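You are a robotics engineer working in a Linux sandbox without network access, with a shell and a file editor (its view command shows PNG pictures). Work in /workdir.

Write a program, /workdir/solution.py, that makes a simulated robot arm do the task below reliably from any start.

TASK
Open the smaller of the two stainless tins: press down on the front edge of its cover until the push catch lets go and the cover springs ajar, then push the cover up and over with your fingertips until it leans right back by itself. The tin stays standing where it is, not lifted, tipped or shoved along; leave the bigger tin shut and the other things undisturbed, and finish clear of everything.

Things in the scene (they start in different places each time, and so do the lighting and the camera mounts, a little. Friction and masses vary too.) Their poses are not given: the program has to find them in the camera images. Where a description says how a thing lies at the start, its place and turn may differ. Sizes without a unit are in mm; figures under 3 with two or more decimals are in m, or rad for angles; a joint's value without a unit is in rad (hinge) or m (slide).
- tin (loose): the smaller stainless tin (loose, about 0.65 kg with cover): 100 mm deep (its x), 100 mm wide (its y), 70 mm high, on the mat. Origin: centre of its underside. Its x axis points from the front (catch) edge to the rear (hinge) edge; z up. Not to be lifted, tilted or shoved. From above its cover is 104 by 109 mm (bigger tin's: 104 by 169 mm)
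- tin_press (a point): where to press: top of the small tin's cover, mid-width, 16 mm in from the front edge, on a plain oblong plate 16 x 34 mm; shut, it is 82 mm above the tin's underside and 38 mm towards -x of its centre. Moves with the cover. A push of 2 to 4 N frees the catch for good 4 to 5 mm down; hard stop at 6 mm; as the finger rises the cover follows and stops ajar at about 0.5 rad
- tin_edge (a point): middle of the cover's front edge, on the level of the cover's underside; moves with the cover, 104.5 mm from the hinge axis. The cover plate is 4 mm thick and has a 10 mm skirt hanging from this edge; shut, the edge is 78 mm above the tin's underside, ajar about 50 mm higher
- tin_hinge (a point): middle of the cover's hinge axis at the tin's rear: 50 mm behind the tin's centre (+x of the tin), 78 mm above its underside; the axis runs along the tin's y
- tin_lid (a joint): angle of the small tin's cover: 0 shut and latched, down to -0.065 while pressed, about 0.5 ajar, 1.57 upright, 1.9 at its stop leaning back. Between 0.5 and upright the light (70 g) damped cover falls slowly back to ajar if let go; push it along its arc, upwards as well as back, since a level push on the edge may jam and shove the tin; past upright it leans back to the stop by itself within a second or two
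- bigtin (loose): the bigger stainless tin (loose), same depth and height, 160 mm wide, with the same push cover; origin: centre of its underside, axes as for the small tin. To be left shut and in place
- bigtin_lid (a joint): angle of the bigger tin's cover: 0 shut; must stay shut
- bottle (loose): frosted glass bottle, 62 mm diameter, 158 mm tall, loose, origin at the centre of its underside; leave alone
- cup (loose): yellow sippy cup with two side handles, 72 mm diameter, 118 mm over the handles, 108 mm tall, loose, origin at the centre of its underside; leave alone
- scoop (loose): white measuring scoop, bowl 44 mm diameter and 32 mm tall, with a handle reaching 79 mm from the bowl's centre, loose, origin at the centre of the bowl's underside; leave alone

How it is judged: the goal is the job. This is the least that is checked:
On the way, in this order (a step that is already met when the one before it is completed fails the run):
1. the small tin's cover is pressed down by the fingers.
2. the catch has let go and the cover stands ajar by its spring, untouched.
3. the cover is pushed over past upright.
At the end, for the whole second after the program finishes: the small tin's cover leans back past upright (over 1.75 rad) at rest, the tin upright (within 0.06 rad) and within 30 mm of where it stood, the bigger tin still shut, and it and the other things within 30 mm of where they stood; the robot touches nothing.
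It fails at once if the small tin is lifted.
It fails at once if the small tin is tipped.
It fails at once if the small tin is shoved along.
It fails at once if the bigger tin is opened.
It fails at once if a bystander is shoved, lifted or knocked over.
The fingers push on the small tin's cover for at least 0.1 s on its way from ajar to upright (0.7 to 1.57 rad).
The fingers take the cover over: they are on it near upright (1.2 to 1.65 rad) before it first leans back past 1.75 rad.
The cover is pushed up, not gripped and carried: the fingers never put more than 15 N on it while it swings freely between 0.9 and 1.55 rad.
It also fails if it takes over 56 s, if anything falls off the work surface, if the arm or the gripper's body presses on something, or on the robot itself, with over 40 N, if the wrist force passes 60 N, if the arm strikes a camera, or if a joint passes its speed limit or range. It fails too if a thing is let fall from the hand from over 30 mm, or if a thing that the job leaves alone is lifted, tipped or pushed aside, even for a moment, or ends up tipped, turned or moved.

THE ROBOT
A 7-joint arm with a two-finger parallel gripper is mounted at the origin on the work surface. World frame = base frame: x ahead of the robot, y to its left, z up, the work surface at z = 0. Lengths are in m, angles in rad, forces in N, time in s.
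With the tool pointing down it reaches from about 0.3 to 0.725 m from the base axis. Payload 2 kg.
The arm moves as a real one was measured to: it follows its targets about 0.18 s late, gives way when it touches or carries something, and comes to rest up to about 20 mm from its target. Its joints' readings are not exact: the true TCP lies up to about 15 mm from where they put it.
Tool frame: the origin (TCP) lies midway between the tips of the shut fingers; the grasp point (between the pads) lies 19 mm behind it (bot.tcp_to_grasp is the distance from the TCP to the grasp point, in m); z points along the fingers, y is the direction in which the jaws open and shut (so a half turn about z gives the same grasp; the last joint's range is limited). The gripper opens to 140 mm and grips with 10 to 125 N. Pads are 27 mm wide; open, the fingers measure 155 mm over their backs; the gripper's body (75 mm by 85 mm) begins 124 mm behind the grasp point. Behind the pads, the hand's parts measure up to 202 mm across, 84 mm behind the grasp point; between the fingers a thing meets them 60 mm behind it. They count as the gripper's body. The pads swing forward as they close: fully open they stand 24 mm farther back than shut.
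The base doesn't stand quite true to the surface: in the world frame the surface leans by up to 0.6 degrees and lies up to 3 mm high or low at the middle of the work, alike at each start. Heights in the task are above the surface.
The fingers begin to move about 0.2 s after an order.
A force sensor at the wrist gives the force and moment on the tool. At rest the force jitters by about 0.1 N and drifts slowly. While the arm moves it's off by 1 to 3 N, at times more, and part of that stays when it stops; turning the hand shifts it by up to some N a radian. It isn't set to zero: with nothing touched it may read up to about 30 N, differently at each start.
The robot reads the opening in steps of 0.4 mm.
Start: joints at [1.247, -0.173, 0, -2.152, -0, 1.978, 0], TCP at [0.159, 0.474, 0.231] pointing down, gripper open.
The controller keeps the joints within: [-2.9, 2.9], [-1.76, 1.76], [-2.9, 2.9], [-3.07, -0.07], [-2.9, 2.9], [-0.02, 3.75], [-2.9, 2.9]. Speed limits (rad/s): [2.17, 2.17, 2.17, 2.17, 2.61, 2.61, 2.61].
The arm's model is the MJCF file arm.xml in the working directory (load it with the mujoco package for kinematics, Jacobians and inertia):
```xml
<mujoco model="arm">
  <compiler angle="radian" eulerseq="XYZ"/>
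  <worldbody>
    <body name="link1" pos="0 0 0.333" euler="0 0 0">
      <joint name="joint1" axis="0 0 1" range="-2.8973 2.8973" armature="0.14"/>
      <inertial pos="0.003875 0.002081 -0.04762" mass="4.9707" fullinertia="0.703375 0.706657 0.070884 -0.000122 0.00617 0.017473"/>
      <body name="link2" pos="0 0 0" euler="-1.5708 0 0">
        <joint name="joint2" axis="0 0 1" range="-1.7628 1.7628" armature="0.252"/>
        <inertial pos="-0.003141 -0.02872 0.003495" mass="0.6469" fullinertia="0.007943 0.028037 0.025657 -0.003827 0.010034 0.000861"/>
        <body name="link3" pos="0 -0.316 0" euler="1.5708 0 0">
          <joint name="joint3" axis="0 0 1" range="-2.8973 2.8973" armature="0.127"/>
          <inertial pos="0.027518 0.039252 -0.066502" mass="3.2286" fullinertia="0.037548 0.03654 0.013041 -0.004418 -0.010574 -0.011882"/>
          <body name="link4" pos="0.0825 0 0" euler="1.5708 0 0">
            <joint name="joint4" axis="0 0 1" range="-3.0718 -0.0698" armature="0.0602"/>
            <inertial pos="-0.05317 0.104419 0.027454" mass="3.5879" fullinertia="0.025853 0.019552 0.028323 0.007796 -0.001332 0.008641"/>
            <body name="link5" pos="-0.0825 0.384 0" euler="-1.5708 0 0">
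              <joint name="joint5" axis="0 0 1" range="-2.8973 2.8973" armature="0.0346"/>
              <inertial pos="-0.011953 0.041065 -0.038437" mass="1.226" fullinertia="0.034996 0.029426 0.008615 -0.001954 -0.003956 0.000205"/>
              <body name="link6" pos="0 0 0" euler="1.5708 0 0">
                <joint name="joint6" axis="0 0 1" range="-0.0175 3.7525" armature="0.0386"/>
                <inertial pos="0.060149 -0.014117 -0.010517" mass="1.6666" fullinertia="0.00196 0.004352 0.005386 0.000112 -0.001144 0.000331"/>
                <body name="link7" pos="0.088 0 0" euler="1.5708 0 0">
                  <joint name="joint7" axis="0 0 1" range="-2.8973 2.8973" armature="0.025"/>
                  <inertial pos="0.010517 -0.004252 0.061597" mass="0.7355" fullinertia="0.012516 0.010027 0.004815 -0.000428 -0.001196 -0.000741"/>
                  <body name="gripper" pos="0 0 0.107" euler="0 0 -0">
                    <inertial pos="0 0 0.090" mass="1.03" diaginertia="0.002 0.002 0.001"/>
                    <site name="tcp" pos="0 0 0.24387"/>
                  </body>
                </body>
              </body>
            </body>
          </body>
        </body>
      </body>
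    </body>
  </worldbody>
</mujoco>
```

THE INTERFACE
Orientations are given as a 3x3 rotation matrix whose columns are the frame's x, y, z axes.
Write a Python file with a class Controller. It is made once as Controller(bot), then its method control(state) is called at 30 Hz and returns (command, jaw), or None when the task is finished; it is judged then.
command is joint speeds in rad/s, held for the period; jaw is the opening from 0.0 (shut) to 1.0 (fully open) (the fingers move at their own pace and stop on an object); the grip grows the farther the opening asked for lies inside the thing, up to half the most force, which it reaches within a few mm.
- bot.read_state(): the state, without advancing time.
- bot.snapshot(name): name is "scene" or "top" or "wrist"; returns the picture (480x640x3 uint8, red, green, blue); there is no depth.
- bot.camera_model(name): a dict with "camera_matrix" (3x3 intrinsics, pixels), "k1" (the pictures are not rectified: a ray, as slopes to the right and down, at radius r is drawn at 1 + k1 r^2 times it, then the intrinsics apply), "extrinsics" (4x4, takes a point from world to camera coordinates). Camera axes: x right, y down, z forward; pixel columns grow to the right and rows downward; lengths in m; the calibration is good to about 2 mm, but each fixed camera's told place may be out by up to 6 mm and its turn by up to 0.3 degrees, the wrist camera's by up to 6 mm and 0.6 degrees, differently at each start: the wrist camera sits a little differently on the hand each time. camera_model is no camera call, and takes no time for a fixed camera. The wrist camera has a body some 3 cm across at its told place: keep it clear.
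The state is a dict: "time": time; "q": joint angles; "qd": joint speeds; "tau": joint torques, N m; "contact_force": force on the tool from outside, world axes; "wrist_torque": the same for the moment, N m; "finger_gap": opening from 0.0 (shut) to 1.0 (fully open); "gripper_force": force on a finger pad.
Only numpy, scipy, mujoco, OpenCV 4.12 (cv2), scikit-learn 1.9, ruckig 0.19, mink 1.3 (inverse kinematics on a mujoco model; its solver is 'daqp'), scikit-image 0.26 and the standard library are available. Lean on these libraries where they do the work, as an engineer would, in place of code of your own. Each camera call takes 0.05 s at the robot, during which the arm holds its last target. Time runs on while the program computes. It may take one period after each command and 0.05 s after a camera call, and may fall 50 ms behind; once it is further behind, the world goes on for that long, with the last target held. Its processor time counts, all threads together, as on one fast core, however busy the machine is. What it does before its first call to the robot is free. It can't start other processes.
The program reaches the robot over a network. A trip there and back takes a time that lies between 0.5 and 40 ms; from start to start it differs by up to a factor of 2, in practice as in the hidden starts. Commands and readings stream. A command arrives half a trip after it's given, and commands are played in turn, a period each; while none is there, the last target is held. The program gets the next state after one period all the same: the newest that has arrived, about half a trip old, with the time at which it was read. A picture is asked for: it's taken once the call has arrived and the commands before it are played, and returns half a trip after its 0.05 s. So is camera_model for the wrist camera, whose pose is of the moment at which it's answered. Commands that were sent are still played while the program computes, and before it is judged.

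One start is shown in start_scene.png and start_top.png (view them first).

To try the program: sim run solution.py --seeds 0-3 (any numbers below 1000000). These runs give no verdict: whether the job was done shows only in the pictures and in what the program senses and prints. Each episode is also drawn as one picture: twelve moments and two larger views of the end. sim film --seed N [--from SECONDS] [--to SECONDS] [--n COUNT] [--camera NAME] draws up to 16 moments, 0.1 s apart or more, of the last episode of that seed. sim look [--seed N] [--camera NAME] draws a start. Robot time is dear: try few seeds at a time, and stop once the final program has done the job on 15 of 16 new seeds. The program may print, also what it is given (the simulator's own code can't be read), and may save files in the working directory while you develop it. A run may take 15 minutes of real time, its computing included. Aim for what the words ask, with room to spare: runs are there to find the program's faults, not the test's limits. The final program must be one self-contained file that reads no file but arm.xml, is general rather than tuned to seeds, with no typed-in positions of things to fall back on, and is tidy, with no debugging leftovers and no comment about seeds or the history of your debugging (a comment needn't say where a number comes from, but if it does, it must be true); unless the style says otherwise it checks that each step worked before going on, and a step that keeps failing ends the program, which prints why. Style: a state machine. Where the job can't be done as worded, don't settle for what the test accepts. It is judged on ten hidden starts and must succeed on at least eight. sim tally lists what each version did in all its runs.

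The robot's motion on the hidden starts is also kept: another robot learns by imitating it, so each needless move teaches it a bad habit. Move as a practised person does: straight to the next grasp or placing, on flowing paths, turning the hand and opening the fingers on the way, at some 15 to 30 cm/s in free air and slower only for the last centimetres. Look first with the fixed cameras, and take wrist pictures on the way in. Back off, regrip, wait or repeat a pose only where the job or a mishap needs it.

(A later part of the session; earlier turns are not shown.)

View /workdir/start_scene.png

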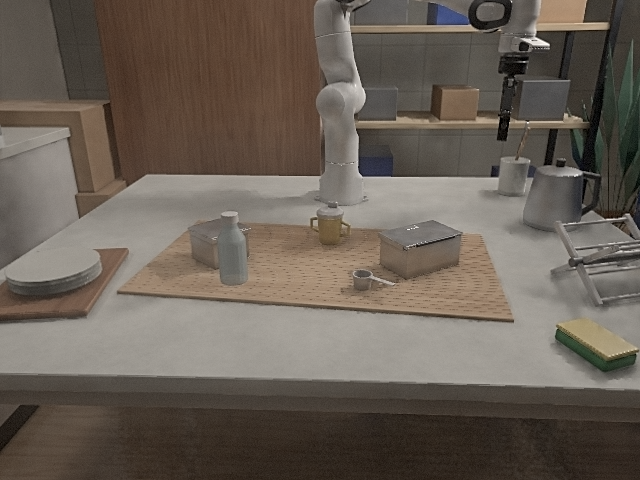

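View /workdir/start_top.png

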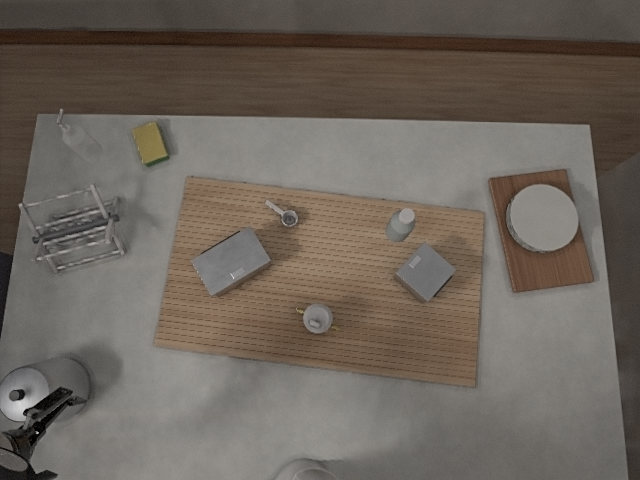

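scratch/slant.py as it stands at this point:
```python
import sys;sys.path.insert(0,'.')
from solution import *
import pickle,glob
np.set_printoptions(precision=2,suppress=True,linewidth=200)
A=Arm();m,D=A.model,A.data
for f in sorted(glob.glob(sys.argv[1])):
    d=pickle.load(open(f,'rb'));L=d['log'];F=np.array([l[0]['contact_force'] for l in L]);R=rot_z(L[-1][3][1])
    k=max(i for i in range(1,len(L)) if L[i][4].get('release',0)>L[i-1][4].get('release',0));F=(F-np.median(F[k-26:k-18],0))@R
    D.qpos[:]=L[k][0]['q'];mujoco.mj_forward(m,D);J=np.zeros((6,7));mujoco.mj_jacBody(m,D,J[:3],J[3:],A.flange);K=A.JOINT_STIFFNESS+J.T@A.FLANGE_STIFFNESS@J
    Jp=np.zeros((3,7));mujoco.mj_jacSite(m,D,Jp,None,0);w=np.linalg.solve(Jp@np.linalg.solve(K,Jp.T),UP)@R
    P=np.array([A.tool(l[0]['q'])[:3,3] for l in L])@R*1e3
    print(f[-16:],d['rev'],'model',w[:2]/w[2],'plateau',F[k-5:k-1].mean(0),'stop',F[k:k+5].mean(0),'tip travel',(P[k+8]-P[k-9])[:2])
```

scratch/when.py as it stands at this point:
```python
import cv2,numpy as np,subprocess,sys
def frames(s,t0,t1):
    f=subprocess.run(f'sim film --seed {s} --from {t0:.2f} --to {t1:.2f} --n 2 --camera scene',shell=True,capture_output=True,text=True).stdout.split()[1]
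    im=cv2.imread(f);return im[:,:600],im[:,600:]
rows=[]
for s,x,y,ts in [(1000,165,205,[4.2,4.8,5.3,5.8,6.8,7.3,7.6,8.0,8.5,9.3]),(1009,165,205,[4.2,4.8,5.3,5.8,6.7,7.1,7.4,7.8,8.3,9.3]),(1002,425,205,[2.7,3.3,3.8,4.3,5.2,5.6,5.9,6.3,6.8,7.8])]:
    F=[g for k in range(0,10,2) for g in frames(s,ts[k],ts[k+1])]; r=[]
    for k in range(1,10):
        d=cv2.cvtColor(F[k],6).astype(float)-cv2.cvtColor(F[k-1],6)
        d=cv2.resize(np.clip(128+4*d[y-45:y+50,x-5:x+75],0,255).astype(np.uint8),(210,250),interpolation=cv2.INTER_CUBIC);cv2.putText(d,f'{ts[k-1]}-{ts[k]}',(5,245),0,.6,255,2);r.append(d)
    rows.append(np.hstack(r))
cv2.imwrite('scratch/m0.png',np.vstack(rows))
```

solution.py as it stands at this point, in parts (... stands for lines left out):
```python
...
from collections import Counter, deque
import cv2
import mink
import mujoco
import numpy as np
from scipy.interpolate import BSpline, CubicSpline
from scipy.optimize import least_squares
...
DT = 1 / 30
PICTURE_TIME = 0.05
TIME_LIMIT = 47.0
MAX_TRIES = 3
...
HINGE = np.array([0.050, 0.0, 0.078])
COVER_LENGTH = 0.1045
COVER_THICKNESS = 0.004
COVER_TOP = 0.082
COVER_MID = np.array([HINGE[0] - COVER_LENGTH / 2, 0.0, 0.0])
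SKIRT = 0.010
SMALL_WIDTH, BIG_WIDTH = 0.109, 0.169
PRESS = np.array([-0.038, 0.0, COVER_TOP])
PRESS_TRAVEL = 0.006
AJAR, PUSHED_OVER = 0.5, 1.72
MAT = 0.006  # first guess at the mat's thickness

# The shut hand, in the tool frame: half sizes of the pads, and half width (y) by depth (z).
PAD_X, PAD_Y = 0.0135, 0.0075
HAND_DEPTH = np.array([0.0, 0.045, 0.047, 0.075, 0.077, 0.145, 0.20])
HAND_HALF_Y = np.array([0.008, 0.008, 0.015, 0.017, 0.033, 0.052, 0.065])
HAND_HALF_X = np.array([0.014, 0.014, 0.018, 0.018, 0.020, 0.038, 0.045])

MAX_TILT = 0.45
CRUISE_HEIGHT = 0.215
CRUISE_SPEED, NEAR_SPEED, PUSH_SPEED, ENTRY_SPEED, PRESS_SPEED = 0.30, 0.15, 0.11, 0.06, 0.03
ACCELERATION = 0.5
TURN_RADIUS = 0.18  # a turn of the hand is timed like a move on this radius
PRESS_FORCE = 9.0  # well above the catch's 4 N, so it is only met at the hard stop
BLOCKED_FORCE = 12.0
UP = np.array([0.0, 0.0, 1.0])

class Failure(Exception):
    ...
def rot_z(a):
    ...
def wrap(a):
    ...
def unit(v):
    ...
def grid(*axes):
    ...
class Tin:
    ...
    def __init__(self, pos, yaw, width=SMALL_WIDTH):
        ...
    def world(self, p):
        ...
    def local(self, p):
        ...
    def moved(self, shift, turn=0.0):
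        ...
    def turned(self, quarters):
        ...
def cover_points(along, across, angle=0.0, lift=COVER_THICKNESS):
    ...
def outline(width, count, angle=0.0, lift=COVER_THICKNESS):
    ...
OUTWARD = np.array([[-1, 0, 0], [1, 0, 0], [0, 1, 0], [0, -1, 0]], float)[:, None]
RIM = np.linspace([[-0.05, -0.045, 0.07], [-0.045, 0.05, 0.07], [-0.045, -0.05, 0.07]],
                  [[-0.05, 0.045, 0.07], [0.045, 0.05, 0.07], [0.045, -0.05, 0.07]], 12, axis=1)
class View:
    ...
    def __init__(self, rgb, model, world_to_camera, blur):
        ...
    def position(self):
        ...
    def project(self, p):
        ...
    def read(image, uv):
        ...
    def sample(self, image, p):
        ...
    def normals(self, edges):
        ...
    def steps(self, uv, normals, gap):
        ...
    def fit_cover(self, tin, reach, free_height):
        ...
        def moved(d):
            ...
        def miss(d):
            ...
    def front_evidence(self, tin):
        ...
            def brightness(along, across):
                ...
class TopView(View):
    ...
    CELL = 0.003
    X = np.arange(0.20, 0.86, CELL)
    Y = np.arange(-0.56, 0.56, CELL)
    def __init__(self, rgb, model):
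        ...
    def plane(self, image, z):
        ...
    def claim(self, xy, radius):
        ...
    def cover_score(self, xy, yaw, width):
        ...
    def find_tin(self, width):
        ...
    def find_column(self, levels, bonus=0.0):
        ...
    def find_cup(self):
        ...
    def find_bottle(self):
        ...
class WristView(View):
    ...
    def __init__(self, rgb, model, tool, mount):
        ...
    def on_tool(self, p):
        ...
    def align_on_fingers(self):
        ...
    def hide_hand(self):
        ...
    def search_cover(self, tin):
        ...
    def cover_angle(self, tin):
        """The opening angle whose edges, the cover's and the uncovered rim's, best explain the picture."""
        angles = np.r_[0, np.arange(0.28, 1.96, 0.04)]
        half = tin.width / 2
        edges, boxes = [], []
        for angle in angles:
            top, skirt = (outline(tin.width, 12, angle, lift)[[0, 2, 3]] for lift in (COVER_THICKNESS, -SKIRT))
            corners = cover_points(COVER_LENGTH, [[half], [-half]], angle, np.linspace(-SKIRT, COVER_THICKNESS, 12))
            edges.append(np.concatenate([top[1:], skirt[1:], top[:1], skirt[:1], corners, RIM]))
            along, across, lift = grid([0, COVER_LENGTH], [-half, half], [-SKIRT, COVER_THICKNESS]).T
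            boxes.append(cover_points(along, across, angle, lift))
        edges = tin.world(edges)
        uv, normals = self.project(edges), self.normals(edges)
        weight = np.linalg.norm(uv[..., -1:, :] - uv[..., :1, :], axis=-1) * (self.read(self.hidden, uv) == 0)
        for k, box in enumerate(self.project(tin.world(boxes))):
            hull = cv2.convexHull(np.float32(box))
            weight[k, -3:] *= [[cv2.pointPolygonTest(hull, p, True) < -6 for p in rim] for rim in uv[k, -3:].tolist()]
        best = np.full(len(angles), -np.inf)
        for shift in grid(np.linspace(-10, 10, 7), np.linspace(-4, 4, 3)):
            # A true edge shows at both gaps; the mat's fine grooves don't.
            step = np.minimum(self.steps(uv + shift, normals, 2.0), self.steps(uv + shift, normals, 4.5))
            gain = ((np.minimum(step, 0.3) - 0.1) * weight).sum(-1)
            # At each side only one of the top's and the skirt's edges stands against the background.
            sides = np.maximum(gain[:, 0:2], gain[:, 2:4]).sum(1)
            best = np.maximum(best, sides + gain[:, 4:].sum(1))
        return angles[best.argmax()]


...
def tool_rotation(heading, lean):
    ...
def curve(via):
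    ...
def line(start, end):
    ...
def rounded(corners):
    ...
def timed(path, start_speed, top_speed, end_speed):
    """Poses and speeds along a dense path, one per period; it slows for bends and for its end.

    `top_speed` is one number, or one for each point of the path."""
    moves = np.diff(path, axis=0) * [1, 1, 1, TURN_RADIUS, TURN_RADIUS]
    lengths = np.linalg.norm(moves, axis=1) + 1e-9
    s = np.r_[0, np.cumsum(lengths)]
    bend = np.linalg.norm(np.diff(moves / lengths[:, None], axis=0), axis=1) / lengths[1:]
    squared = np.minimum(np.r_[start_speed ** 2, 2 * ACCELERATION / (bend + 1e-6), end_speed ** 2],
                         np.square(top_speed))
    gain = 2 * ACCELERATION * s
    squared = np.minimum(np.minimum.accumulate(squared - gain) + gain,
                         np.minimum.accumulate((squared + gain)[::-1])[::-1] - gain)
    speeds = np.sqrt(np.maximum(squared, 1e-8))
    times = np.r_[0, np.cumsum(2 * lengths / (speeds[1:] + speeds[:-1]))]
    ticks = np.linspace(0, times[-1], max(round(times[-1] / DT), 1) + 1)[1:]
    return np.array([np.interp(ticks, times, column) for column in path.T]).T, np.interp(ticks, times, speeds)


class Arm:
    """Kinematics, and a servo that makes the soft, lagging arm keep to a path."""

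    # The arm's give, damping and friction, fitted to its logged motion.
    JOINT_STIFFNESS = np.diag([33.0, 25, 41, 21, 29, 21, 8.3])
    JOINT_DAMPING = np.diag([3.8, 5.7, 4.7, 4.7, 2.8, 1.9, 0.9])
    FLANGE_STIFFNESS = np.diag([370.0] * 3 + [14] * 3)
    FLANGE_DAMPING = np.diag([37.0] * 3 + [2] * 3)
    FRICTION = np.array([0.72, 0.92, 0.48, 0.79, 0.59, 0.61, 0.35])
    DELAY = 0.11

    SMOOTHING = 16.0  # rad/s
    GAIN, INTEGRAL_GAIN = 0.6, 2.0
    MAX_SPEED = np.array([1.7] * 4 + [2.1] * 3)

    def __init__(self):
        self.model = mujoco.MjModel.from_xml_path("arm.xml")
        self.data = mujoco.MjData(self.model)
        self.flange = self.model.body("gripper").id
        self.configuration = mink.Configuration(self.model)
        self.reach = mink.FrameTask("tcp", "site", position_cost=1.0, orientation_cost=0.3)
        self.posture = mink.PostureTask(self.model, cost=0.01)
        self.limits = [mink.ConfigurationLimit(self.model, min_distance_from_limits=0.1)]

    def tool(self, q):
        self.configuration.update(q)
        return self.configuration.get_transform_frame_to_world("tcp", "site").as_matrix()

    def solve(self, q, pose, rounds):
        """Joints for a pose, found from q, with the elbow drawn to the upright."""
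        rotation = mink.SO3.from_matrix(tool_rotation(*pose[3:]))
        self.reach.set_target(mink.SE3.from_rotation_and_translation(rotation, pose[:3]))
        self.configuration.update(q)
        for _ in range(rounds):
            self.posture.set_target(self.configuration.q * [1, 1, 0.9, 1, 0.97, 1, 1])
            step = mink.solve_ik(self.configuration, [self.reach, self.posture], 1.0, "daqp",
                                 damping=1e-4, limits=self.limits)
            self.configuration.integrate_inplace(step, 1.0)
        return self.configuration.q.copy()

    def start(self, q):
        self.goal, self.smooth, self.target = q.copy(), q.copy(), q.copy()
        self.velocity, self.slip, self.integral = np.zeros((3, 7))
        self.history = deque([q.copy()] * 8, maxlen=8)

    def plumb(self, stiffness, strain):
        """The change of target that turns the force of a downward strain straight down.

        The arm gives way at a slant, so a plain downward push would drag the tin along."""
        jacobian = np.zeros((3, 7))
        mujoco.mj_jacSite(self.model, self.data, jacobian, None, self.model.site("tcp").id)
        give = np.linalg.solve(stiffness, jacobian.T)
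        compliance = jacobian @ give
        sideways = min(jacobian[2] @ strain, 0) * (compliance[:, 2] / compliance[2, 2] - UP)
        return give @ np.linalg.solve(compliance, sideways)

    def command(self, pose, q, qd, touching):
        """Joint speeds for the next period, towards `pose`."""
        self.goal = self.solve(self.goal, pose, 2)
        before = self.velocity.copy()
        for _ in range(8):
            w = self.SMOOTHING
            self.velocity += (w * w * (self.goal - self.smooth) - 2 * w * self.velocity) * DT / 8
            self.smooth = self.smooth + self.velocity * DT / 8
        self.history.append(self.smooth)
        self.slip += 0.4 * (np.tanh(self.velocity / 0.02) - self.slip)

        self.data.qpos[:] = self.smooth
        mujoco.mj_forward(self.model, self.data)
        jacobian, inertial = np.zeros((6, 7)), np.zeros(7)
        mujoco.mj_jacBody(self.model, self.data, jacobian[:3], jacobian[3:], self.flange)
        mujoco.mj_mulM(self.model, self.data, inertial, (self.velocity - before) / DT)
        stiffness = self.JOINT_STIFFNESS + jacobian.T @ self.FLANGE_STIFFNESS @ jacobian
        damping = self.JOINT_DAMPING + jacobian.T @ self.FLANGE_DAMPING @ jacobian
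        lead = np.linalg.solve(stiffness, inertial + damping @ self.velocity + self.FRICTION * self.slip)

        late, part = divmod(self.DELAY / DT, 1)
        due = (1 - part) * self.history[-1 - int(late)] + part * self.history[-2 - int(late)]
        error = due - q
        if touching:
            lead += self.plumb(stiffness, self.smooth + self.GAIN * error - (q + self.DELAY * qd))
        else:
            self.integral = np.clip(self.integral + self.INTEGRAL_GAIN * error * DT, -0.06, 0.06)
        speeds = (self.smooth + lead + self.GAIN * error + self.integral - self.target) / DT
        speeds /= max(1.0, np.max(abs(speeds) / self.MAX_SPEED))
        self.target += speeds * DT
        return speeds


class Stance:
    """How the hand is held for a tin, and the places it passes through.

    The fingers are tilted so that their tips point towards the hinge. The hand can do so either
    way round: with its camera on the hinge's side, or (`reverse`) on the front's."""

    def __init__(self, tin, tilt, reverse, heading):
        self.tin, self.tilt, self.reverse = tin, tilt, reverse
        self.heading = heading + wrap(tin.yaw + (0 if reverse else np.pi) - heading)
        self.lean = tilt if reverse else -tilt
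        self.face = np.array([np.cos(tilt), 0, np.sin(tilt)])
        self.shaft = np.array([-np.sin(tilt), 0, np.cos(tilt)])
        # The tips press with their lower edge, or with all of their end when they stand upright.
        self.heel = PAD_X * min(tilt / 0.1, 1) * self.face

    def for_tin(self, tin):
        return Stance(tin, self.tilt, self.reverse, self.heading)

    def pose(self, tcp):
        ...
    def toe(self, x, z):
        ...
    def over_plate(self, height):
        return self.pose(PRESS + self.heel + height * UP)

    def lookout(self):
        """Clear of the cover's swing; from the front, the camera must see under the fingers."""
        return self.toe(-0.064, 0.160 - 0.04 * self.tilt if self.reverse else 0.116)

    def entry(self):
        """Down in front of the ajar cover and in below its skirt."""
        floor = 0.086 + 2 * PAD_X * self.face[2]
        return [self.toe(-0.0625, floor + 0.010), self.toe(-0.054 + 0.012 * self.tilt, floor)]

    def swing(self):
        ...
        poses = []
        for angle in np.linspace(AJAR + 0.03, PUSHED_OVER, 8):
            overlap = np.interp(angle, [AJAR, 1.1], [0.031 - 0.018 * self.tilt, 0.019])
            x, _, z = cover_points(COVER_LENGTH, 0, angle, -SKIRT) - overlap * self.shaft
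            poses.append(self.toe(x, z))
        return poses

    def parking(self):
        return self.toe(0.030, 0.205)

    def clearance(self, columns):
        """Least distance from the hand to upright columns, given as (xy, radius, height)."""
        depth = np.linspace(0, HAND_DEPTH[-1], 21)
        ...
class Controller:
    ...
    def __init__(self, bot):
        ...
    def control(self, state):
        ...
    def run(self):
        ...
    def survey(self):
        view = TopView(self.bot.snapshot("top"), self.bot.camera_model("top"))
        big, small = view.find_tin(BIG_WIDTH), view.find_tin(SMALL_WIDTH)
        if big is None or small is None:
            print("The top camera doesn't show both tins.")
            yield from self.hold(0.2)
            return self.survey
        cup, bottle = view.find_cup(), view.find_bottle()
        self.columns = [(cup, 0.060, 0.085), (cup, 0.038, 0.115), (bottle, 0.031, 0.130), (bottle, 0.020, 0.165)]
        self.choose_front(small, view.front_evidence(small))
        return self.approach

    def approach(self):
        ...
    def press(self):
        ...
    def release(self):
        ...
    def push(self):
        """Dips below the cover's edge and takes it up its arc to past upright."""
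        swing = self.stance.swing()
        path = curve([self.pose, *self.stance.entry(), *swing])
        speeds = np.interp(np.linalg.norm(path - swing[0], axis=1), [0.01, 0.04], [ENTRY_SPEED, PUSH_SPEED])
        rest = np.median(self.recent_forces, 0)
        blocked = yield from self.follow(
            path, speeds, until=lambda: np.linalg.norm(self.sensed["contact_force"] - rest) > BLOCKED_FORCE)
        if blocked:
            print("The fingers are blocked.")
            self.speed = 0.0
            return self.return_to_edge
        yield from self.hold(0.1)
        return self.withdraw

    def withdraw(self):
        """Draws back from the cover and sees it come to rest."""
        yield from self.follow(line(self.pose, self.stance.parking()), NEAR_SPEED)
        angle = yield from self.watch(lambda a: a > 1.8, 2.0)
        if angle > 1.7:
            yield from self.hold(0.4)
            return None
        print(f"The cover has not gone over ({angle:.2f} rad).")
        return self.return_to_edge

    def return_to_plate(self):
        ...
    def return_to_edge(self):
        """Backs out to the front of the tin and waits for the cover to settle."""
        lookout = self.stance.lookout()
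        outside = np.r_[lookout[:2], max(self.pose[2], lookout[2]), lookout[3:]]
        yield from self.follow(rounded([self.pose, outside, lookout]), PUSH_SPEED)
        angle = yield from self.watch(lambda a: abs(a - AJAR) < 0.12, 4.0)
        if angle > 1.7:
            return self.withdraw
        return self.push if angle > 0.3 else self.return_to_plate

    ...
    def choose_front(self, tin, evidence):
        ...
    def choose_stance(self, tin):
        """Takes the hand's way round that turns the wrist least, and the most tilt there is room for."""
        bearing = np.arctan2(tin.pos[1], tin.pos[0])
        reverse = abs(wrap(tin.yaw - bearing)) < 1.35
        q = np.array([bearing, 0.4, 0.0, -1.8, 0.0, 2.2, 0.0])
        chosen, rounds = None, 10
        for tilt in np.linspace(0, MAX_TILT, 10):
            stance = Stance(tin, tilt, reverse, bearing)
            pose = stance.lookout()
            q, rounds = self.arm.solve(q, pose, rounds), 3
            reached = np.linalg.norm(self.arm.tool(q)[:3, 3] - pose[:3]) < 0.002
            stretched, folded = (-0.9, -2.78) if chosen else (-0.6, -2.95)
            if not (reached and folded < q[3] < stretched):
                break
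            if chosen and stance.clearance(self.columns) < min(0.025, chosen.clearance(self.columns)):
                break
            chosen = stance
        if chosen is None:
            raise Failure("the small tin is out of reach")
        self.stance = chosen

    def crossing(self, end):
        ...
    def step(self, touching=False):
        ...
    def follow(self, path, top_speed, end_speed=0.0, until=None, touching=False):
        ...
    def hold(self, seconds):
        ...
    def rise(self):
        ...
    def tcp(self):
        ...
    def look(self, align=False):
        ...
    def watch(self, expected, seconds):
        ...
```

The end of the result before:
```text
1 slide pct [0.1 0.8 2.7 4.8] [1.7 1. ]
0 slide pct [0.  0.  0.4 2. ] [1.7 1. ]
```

```bash
cd /workdir; mkdir -p data; cat solution.py scratch/devtail.py > dev.py; sim run dev.py --seeds 1000,1002,1009 | grep -v drawn | awk '/^seed/{printf "\n%s",$0;next}{gsub(/peaks.*limit\)/,"");gsub(/ +/," ");printf "%s;",$0}'; echo; python scratch/slant.py 'data/r_*'; sim tally | tail -1
cat > scratch/when.py <<'E'
import cv2,numpy as np,subprocess,sys
def frames(s,t0,t1):
    f=subprocess.run(f'sim film --seed {s} --from {t0:.2f} --to {t1:.2f} --n 2 --camera scene',shell=True,capture_output=True,text=True).stdout.split()[1]
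    im=cv2.imread(f);return im[:,:600],im[:,600:]
rows=[]
for s,x,y,ts in [(1000,165,205,[4.0,4.8,5.3,5.8,6.8,7.3,7.6,8.0,8.5,9.3]),(1009,165,205,[4.0,4.8,5.3,5.8,6.7,7.1,7.4,7.8,8.3,9.3]),(1002,392,205,[2.5,3.3,3.8,4.3,5.2,5.6,5.9,6.3,6.8,7.8])]:
    F=[g for k in range(0,10,2) for g in frames(s,ts[k],ts[k+1])]; r=[]
    for k in range(1,10):
        d=cv2.cvtColor(F[k],6).astype(float)-cv2.cvtColor(F[k-1],6)
        d=cv2.resize(np.clip(128+4*d[y-45:y+60,x-5:x+75],0,255).astype(np.uint8),(210,275),interpolation=cv2.INTER_CUBIC);cv2.putText(d,f'{ts[k-1]}-{ts[k]}',(5,270),0,.6,255,2);r.append(d)
    rows.append(np.hstack(r))
cv2.imwrite('scratch/m0.png',np.vstack(rows))
E
python scratch/when.py
```

View /workdir/scratch/m0.png

```text

seed 1000: ran (13.25 s, 0.11 s of it while the program computed) : {'wrist_N': 12.18, 'joint_speed': 0.33}; printed:; 0.05 s survey; 0.05 s approach; 3.48 s press; 4.97 s release; 6.20 s push; 8.82 s withdraw; Done: the cover leans back and the hand is clear.; data/r_460_-259.pkl tilt 0.25 rev True;
seed 1002: ran (9.62 s, 0.11 s of it while the program computed) : {'wrist_N': 10.31, 'joint_speed': 0.56}; printed:; 0.05 s survey; 0.05 s approach; 1.92 s press; 3.43 s release; 4.57 s push; 7.05 s withdraw; Done: the cover leans back and the hand is clear.; data/r_418_331.pkl tilt 0.45 rev True;
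seed 1009: ran (11.2 s, 0.12 s of it while the program computed) : {'wrist_N': 10.88, 'joint_speed': 0.44}; printed:; 0.05 s survey; 0.05 s approach; 3.56 s press; 4.94 s release; 6.14 s push; 8.63 s withdraw; Done: the cover leans back and the hand is clear.; data/r_498_-301.pkl tilt 0.45 rev True;3 run;
ta/r_418_331.pkl True model [-0.49 -0.27] plateau [-1.14 -0.34  4.52] stop [-2.65 -1.26  9.86] tip travel [0.46 0.91]
a/r_460_-259.pkl True model [-0.48 -0.05] plateau [0.19 1.05 4.51] stop [-3.5   0.76 12.37] tip travel [-0.42 -0.01]
a/r_498_-301.pkl True model [-0.42  0.26] plateau [-0.19  0.24  4.87] stop [-2.55  2.3  11.3 ] tip travel [-0.36 -0.01]
The program as it stands hasn't run.
```

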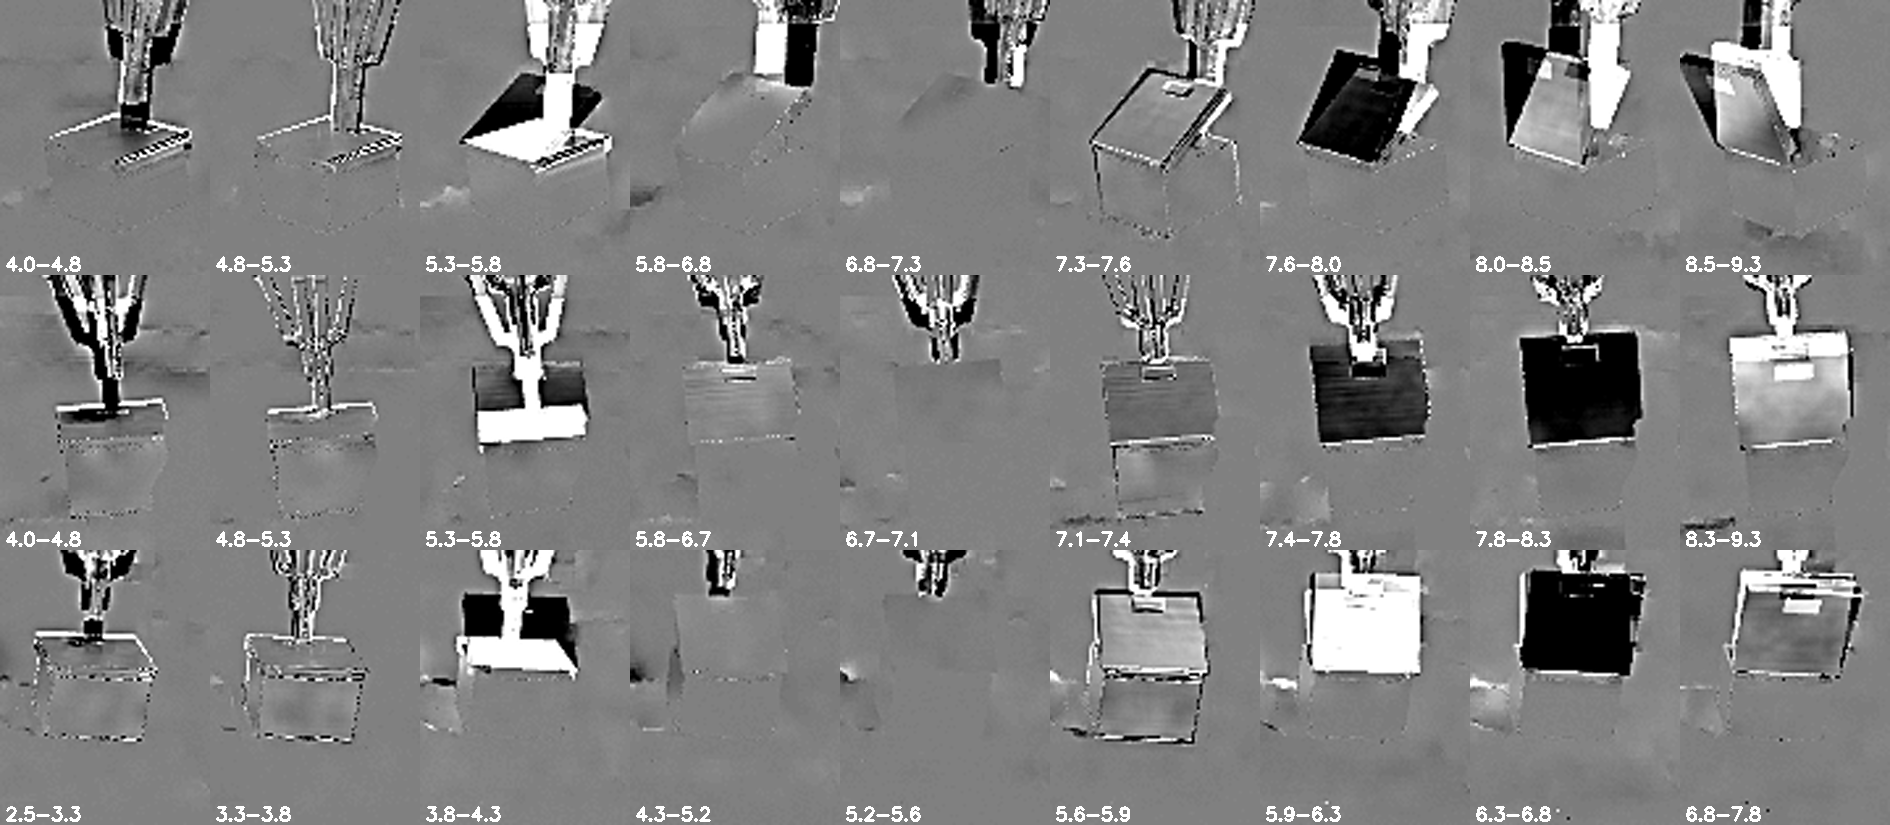

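```bash
cd /workdir; sim tally | tail -2; cp scratch/an.py an_.py; for k in r_460 r_418; do python an_.py 3 $k | awk '!/^[0-9]/{if(K=="r_460")print;next} $2=="push"&&n++>5&&n<26' K=$k; done; mv m0.png scratch/; rm an_.py
```

View /workdir/scratch/m0.png

```text
version 8, dev.py: 3 runs, on seeds 1000,1002,1009; peak wrist force 12 N, highest fall 0 mm, largest shift of a thing to be left alone 4 mm
The program as it stands hasn't run.
data/r_418_331.pkl tilt 0.45 True
  mount [-2.9  0.5  0.7] fit [3.3 8.6 8.1] -0.024 share 0.98 [2.2 0.3 0.  0.2] press corr [ 0.5  0.  -0.6]
  t 4.57 angle 0.48
  t 7.82 angle 1.84
   press t 1.92 [-1.7 -1.3 -1.3] [1.3 0.6 4.2]
   release t 3.43 [-2.7 -1.3 -1.6] [ 3.   0.8 11.6]
   push t 4.57 [-0.6 -0.2 -1.2] [1.6 1.1 0.7]
   withdraw t 7.05 [-1.3 -0.4 -1.6] [0.4 0.5 0.5]
data/r_498_-301.pkl tilt 0.45 True
  mount [-3.4 -2.5  0.8] fit [ 3.4 -5.6  5. ] -0.021 share 1.00 [2.3 0.2 0.2 0.1] press corr [-3.6  0.3  4.6]
  t 6.14 angle 0.48
  t 9.40 angle 1.84
   press t 3.56 [-2.3 -1.1 -1.2] [0.2 2.3 4.7]
   release t 4.94 [-2.3 -0.8 -1.4] [ 2.4  2.5 12. ]
   push t 6.14 [-1.2 -0.8 -1. ] [1.4 0.9 1. ]
   withdraw t 8.63 [-1.3 -0.6 -1.1] [0.7 0.5 0.7]
data/r_460_-259.pkl tilt 0.25 True
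  mount [0. 1. 0.] fit [ 4.9 -5.5  9. ] -0.025 share 1.00 [1.3 0.2 0.1 0. ] press corr [-0.6  0.   0.9]
  t 6.20 angle 0.48
  t 9.58 angle 1.72
  t 9.78 angle 1.72
  t 9.96 angle 1.72
  t 10.14 angle 1.72
  t 10.33 angle 1.72
  t 11.44 angle 1.88
   press t 3.48 [-2.5 -1.6 -1.7] [0.2 0.5 8.1]
   release t 4.97 [-3.6 -0.5 -1.3] [ 2.4  0.9 13.8]
   push t 6.20 [-0.5 -0.4 -1.2] [1.6 1.3 1.4]
   withdraw t 8.82 [-1.  -0.7 -1.2] [0.6 0.4 1.3]
6.65 push [-78.2   0.  111.9] [-78.   -0.1 133.5] [ 0.5 -0.4  0.6] [-0.5  1.9  0.2 -0.6 -0.6  2.6  0.3]
6.72 push [-77.4   0.  105.8] [-77.9   0.9 125.6] [-0.1 -0.5  0.2] [-0.5  2.2  0.1 -0.3 -0.6  2.6  0.1]
6.78 push [-75.9   0.  100.1] [-78.    1.9 117.8] [ 0.2  0.2 -0.3] [-0.5  2.7  0.   0.2 -0.6  2.6  0. ]
6.85 push [-73.3   0.   95.3] [-77.7   2.5 111. ] [-0.2  0.1 -0.5] [-0.5  3.2 -0.1  1.1 -0.6  2.2 -0.1]
6.92 push [-69.8   0.   91.7] [-76.6   2.5 105.3] [-0.5  0.  -0.1] [-0.2  3.7 -0.2  3.  -0.3  0.7 -0.4]
6.98 push [-65.6  -0.   89.7] [-74.6   1.9 100.7] [-0.2 -0.4  0.5] [-0.   2.1 -0.3  2.   0.1  0.3 -1. ]
7.05 push [-61.4  -0.   89.2] [-72.1   1.   96.7] [-0.2 -0.  -0.4] [ 0.2  1.2 -0.4  1.6  0.5 -0.2 -1.5]
7.12 push [-57.5  -0.   89.9] [-69.4   0.3  93.6] [-0.3 -0.2 -0.5] [ 0.3  1.1 -0.4  1.6  0.8 -0.4 -1.5]
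7.18 push [-53.9  -0.   91.7] [-66.1   0.1  92. ] [-0.4 -0.1 -0.3] [ 0.4  0.  -0.3  2.1  1.  -4.2 -1.3]
7.25 push [-51.   -0.   94.5] [-62.4   0.6  91.9] [-0.2 -0.1 -0.5] [ 0.3 -0.5 -0.3  1.4  1.  -3.1 -1.1]
7.32 push [-48.9  -0.   97.9] [-58.    1.3  93. ] [-0.1 -0.5 -0.3] [ 0.3 -0.4 -0.3  1.1  0.9 -2.3 -0.9]
7.38 push [-47.3   0.  101.5] [-53.6   2.1  94.9] [ 0.3 -0.3 -0.1] [ 0.2 -1.6 -0.3  0.6  0.6 -2.5 -0.7]
7.45 push [-45.8   0.  105.4] [-51.7   2.2  96.5] [-0.8 -0.2  0.5] [ 0.1 -2.1 -0.2  0.6  0.5 -2.1 -0.7]
7.52 push [-44.1   0.  109.7] [-51.1   2.   98.2] [-0.3  0.3 -0.2] [ 0.  -0.8 -0.2  1.6  0.5 -1.9 -0.6]
7.58 push [-41.9   0.  114.3] [-49.9   1.9 100.7] [-1.   0.6 -0.4] [-0.   0.2 -0.2  2.3  0.4 -1.9 -0.6]
7.65 push [-38.8   0.  119.2] [-48.3   1.9 103.9] [-1.4  0.6 -0.2] [-0.1  0.9 -0.3  2.9  0.4 -2.  -0.7]
7.72 push [-34.9  -0.  124.2] [-45.9   1.9 108.2] [-0.8  0.5 -0.7] [-0.2  2.5 -0.2  3.9  0.3 -1.9 -0.6]
7.78 push [-30.3  -0.  129.7] [-42.7   1.9 113.4] [-0.4  0.7 -1.1] [-0.2  2.5 -0.1  4.1  0.2 -2.2 -0.5]
7.85 push [-25.4   0.  135.2] [-38.9   1.7 118.9] [-0.4  0.4 -0.3] [-0.2  1.8 -0.   3.5  0.1 -2.1 -0.4]
5.05 push [-73.7  -0.  100.2] [-77.    1.3 119.7] [-0.2  0.2  0.4] [-0.7  1.9 -1.1  0.5 -2.3  1.7  0.9]
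5.12 push [-70.   0.  96.] [-77.    1.7 111.8] [-0.8  0.8  0.4] [-0.5  2.1 -1.1  1.9 -2.   0.7  0.4]
5.18 push [-65.6  -0.   93.3] [-75.7   1.5 105. ] [-0.8  0.1  0. ] [-0.3  1.5 -1.   1.5 -1.5  0.6  0.1]
5.25 push [-61.1   0.   91.9] [-73.2   0.9  99.6] [-0.   0.6 -0.3] [-0.   0.9 -1.1  1.  -1.   0.5 -0.3]
5.32 push [-56.9   0.   91.7] [-69.6   0.1  95.9] [-0.2 -0.1 -0.4] [-0.3  0.6 -1.   0.8  0.3  0.5 -3.9]
5.38 push [-53.   -0.   92.5] [-65.1  -0.4  94.3] [ 0.   0.6 -0.5] [-0.4  0.5 -0.7  0.7  0.4  0.4 -2.6]
5.45 push [-49.4   0.   94.3] [-60.5  -0.2  94.3] [ 0.1  0.5 -0.3] [-0.3 -0.  -0.5  0.6  1.8 -0.3 -2.8]
5.52 push [-46.5   0.   97. ] [-56.5   0.4  95.1] [0.1 0.7 0.1] [ 0.3 -1.  -0.2  0.7  3.4 -3.4 -3.3]
5.58 push [-44.4  -0.  100.4] [-53.1   0.9  96.3] [0.2 0.5 0.3] [ 0.4 -3.  -0.4 -0.5  2.3 -2.9 -2.4]
5.65 push [-42.7   0.  104.1] [-50.3   1.3  97.6] [-0.7  0.7 -0.3] [ 0.4 -1.7 -0.6  0.2  1.8 -1.9 -2. ]
5.72 push [-41.1   0.  107.9] [-48.8   1.7  98.9] [-1.   0.2 -0.1] [ 0.3 -1.2 -0.6  0.8  1.4 -1.7 -1.9]
5.78 push [-39.2   0.  112.2] [-47.8   1.9 100.1] [-1.2  0.4 -0.3] [-0.1 -0.9 -0.5  1.1  1.2 -1.5 -2.1]
5.85 push [-36.6   0.  116.7] [-46.4   1.7 102.3] [-1.3  0.3 -0.1] [-0.5 -0.4 -0.3  1.4  1.2 -1.2 -2.3]
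5.92 push [-33.2  -0.  121.4] [-44.3   1.5 106.1] [-0.8  0.3 -0.1] [-0.9 -0.1 -0.2  1.5  1.4 -0.9 -2.6]
5.98 push [-29.   -0.  126.3] [-41.4   1.5 111. ] [-1.3  0.4 -0.3] [-1.  -0.  -0.2  1.6  1.5 -0.9 -2.8]
6.05 push [-24.    0.  131.6] [-37.7   1.4 116.6] [-0.4  0.2 -0.2] [-0.9  0.1 -0.3  1.8  1.6 -1.  -2.9]
6.12 push [-18.8  -0.  136.7] [-33.4   1.3 122.2] [-0.4  0.3 -0.1] [-0.7  0.6 -0.4  2.   1.4 -1.  -2.7]
6.18 push [-13.1  -0.  141.4] [-28.6   1.1 127.5] [-0.8  0.2  0.4] [-0.6  1.7 -0.6  2.7  1.2 -0.7 -2.5]
6.25 push [ -7.   -0.  145.5] [-23.6   0.6 132.5] [-0.3  0.1  0.3] [-0.6  2.7 -0.7  3.2  1.  -0.5 -2.4]
```

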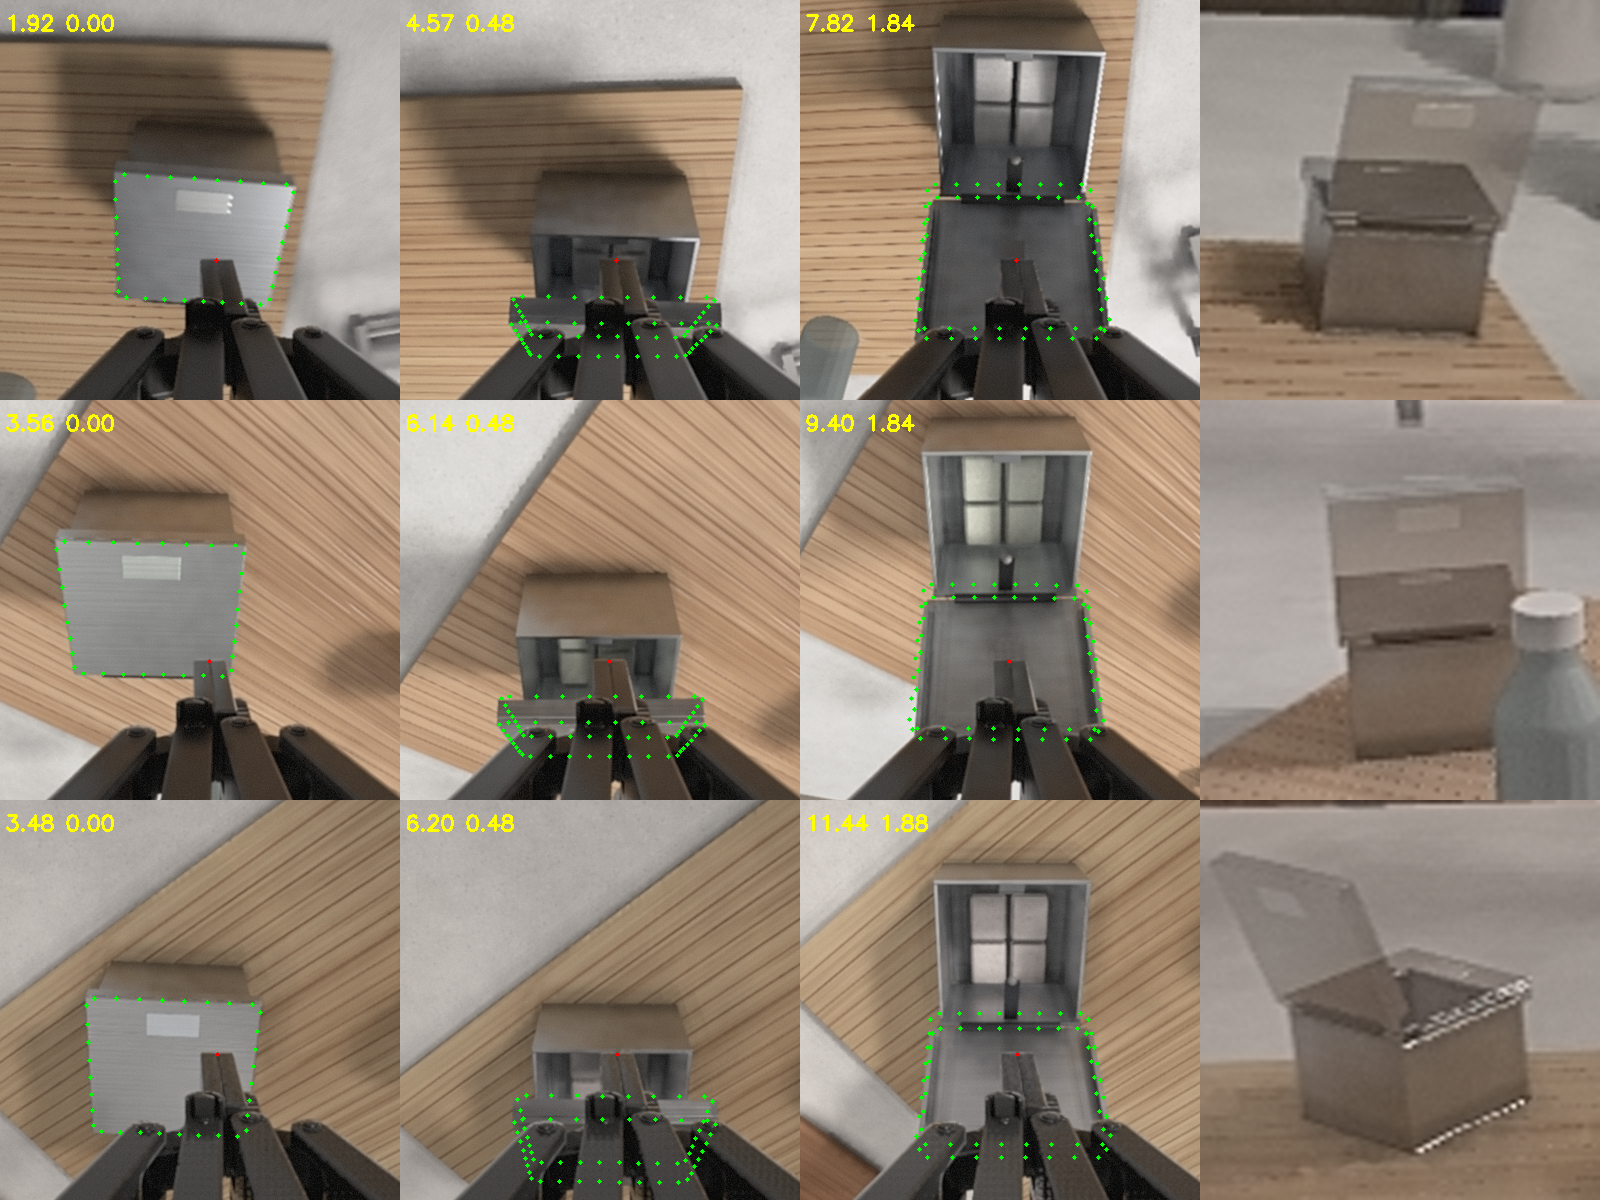

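```bash
cd /workdir; python - <<'E'
s=open('solution.py').read()
a=s.index("    def entry(self):"); b=s.index("    def parking(self):")
s=s[:a]+'''    def under_skirt(self, angle):
        """The toe's x, z with the fingers against the cover's skirt at that angle.

        Upright fingers reach deeper at first and slide up the skirt, so that friction lifts it."""
        overlap = np.interp(angle, [AJAR, 1.1], [0.027 - 0.02 * self.tilt, 0.017])
        return (cover_points(COVER_LENGTH, 0, angle, -SKIRT) - overlap * self.shaft)[::2]

    def entry(self):
        """Down in front of the ajar cover and in, so as to meet its skirt steeply from below."""
        x, z = self.under_skirt(AJAR)
        low = self.floor + 2 * PAD_X * self.face[2]
        rise = 0.7 * (z - low)
        return [self.toe(-0.0625, low + 0.010), self.toe(x - 0.012, low), self.toe(x - 0.5 * rise, z - rise)]

    def swing(self):
        return [self.toe(*self.under_skirt(a)) for a in np.linspace(AJAR + 0.03, PUSHED_OVER, 8)]

'''+s[b:]
s=s.replace('''or (`reverse`) on the front's."""''','''or (`reverse`) on the front's.
    `floor` is the lowest that the fingers may dip in front of the tin."""''')
s=s.replace("def __init__(self, tin, tilt, reverse, heading):\n        self.tin, self.tilt, self.reverse = tin, tilt, reverse","def __init__(self, tin, tilt, reverse, heading, floor):\n        self.tin, self.tilt, self.reverse, self.floor = tin, tilt, reverse, floor")
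s=s.replace("self.reverse, self.heading)","self.reverse, self.heading, self.floor)").replace("Stance(tin, tilt, reverse, bearing)","Stance(tin, tilt, reverse, bearing, floor)")
s=s.replace("""        q = np.array([bearing, 0.4""","""        gap = abs(self.big.local(tin.world([-0.075, 0, 0]))[:2]) - np.array([COVER_LENGTH, BIG_WIDTH]) / 2
        floor = COVER_TOP + (0.006 if np.linalg.norm(np.maximum(gap, 0)) < 0.035 else -0.002)
        q = np.array([bearing, 0.4""")
s=s.replace("big, small = view.find_tin","self.big, small = view.find_tin").replace("if big is None or","if self.big is None or")
s=s.replace("np.linspace(-4, 4, 3))","np.linspace(-8, 8, 5))")
s=s.replace("""lambda a: a > 1.8, 2.0)
        if angle > 1.7:
            yield from self.hold(0.4)""","""lambda a: a > 1.78, 2.0)
        if angle > UPRIGHT:
            yield from self.hold(0.4)""").replace("        if angle > 1.7:\n            return self.withdraw","        if angle > UPRIGHT:\n            return self.withdraw")
s=s.replace("AJAR, PUSHED_OVER = 0.5, 1.72","AJAR, UPRIGHT, PUSHED_OVER = 0.5, 1.57, 1.72")
s=s.replace("0.30, 0.15, 0.11, 0.06, 0.03","0.30, 0.15, 0.11, 0.05, 0.03")
s=s.replace("np.interp(np.linalg.norm(path - swing[0], axis=1), [0.01, 0.04]","np.interp(np.linalg.norm(path - entry[-1], axis=1), [0.01, 0.035]").replace("""        swing = self.stance.swing()
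        path = curve([self.pose, *self.stance.entry(), *swing])""","""        entry = self.stance.entry()
        path = curve([self.pose, *entry, *self.stance.swing()])""")
open('solution.py','w').write(s)
E
cat > scratch/t4.py <<'E'
import sys;sys.path.insert(0,'.')
from solution import *
import pickle,glob,time
for f in sorted(glob.glob('scratch/data/r_*')+glob.glob('scratch/old/r_*')+glob.glob('data/r_*')):
    d=pickle.load(open(f,'rb')); tin=Tin(*d['log'][-1][3]); o=[]
    for p in d['pics']:
        if p['align']:continue
        v=WristView(p['rgb'],d['model'],p['tool'],p['mount']); v.hide_hand(); c=time.process_time();o.append(round(float(v.cover_angle(tin)),2));c=time.process_time()-c
    print(f,d['rev'],o,'%.3f'%c)
G=[]
for pos,yaw,bp,by,c,b in pickle.load(open('scratch/data/labels.pkl','rb')):
    G.append(np.linalg.norm(np.maximum(abs(Tin(bp,by).local(Tin(pos,yaw).world([-.075,0,0]))[:2])-[.052,.0845],0)))
print(np.sort(G)[:6].round(3),np.argsort(G)[:6])
np.set_printoptions(precision=0,suppress=True,linewidth=200)
for tilt,fl,rev in((0,.08,0),(.45,.08,0),(.45,.088,1),(.1,.088,1)):
    s=Stance(Tin([0,0,0],0),tilt,rev,0,fl);p=curve([s.lookout(),*s.entry(),*s.swing()]);print(tilt,((p[:150:9,:3]+PAD_X*s.face)[:,::2]*1e3).T,s.under_skirt(.5)*1e3,sep='\n')
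E
OMP_NUM_THREADS=1 python scratch/t4.py
```

```text
data/r_418_331.pkl True [0.48, 1.84] 0.022
data/r_460_-259.pkl True [0.48, 1.72, 1.72, 1.72, 1.72, 1.72, 1.88] 0.022
data/r_498_-301.pkl True [0.48, 1.84] 0.022
scratch/data/r_457_298.pkl False [0.52, 1.88] 0.023
scratch/data/r_473_13.pkl True [0.52, 1.88] 0.023
scratch/data/r_481_306.pkl True [0.48, 1.88] 0.023
scratch/data/r_491_43.pkl True [0.48, 1.92] 0.023
scratch/data/r_514_-78.pkl True [0.0, 0.0, 0.0, 0.0, 0.0, 0.0, 1.92] 0.023
scratch/data/r_560_-335.pkl False [0.0, 0.0, 0.0, 0.0, 0.0, 0.0, 1.92] 0.022
scratch/data/r_565_-202.pkl False [0.48, 1.84] 0.022
scratch/data/r_609_-204.pkl False [0.56, 1.88] 0.021
scratch/old/r_457_298.pkl True [0.48, 0.48, 0.52, 0.52, 0.52, 0.52, 0.52, 0.52, 0.52] 0.024
[0.04  0.047 0.048 0.06  0.061 0.072] [85 49 70 99  3  1]
0
[[-64. -64. -63. -63. -62. -61. -59. -56. -52. -49. -47. -45. -43. -40. -37. -34. -31.]
 [116. 109. 101.  95.  88.  83.  80.  80.  83.  86.  91.  96. 101. 107. 113. 118. 123.]]
[-47.  92.]
0.45
[[-64. -64. -64. -62. -59. -55. -50. -46. -43. -41. -39. -37. -34. -32. -29. -25. -22.]
 [116. 111. 106. 101.  97.  93.  92.  92.  95.  98. 103. 107. 112. 117. 122. 127. 131.]]
[-39. 103.]
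0.45
[[-64. -65. -65. -64. -63. -60. -56. -51. -46. -42. -39. -38. -36. -34. -30. -27. -23.]
 [142. 133. 125. 117. 111. 106. 102. 100.  99. 100. 102. 105. 109. 114. 119. 124. 129.]]
[-39. 103.]
0.1
[[-64. -64. -64. -64. -64. -63. -61. -59. -55. -50. -45. -44. -43. -40. -37. -34. -31.]
 [156. 144. 132. 121. 111. 103.  96.  92.  90.  90.  92.  94.  98. 104. 110. 116. 121.]]
[-44.  94.]
```

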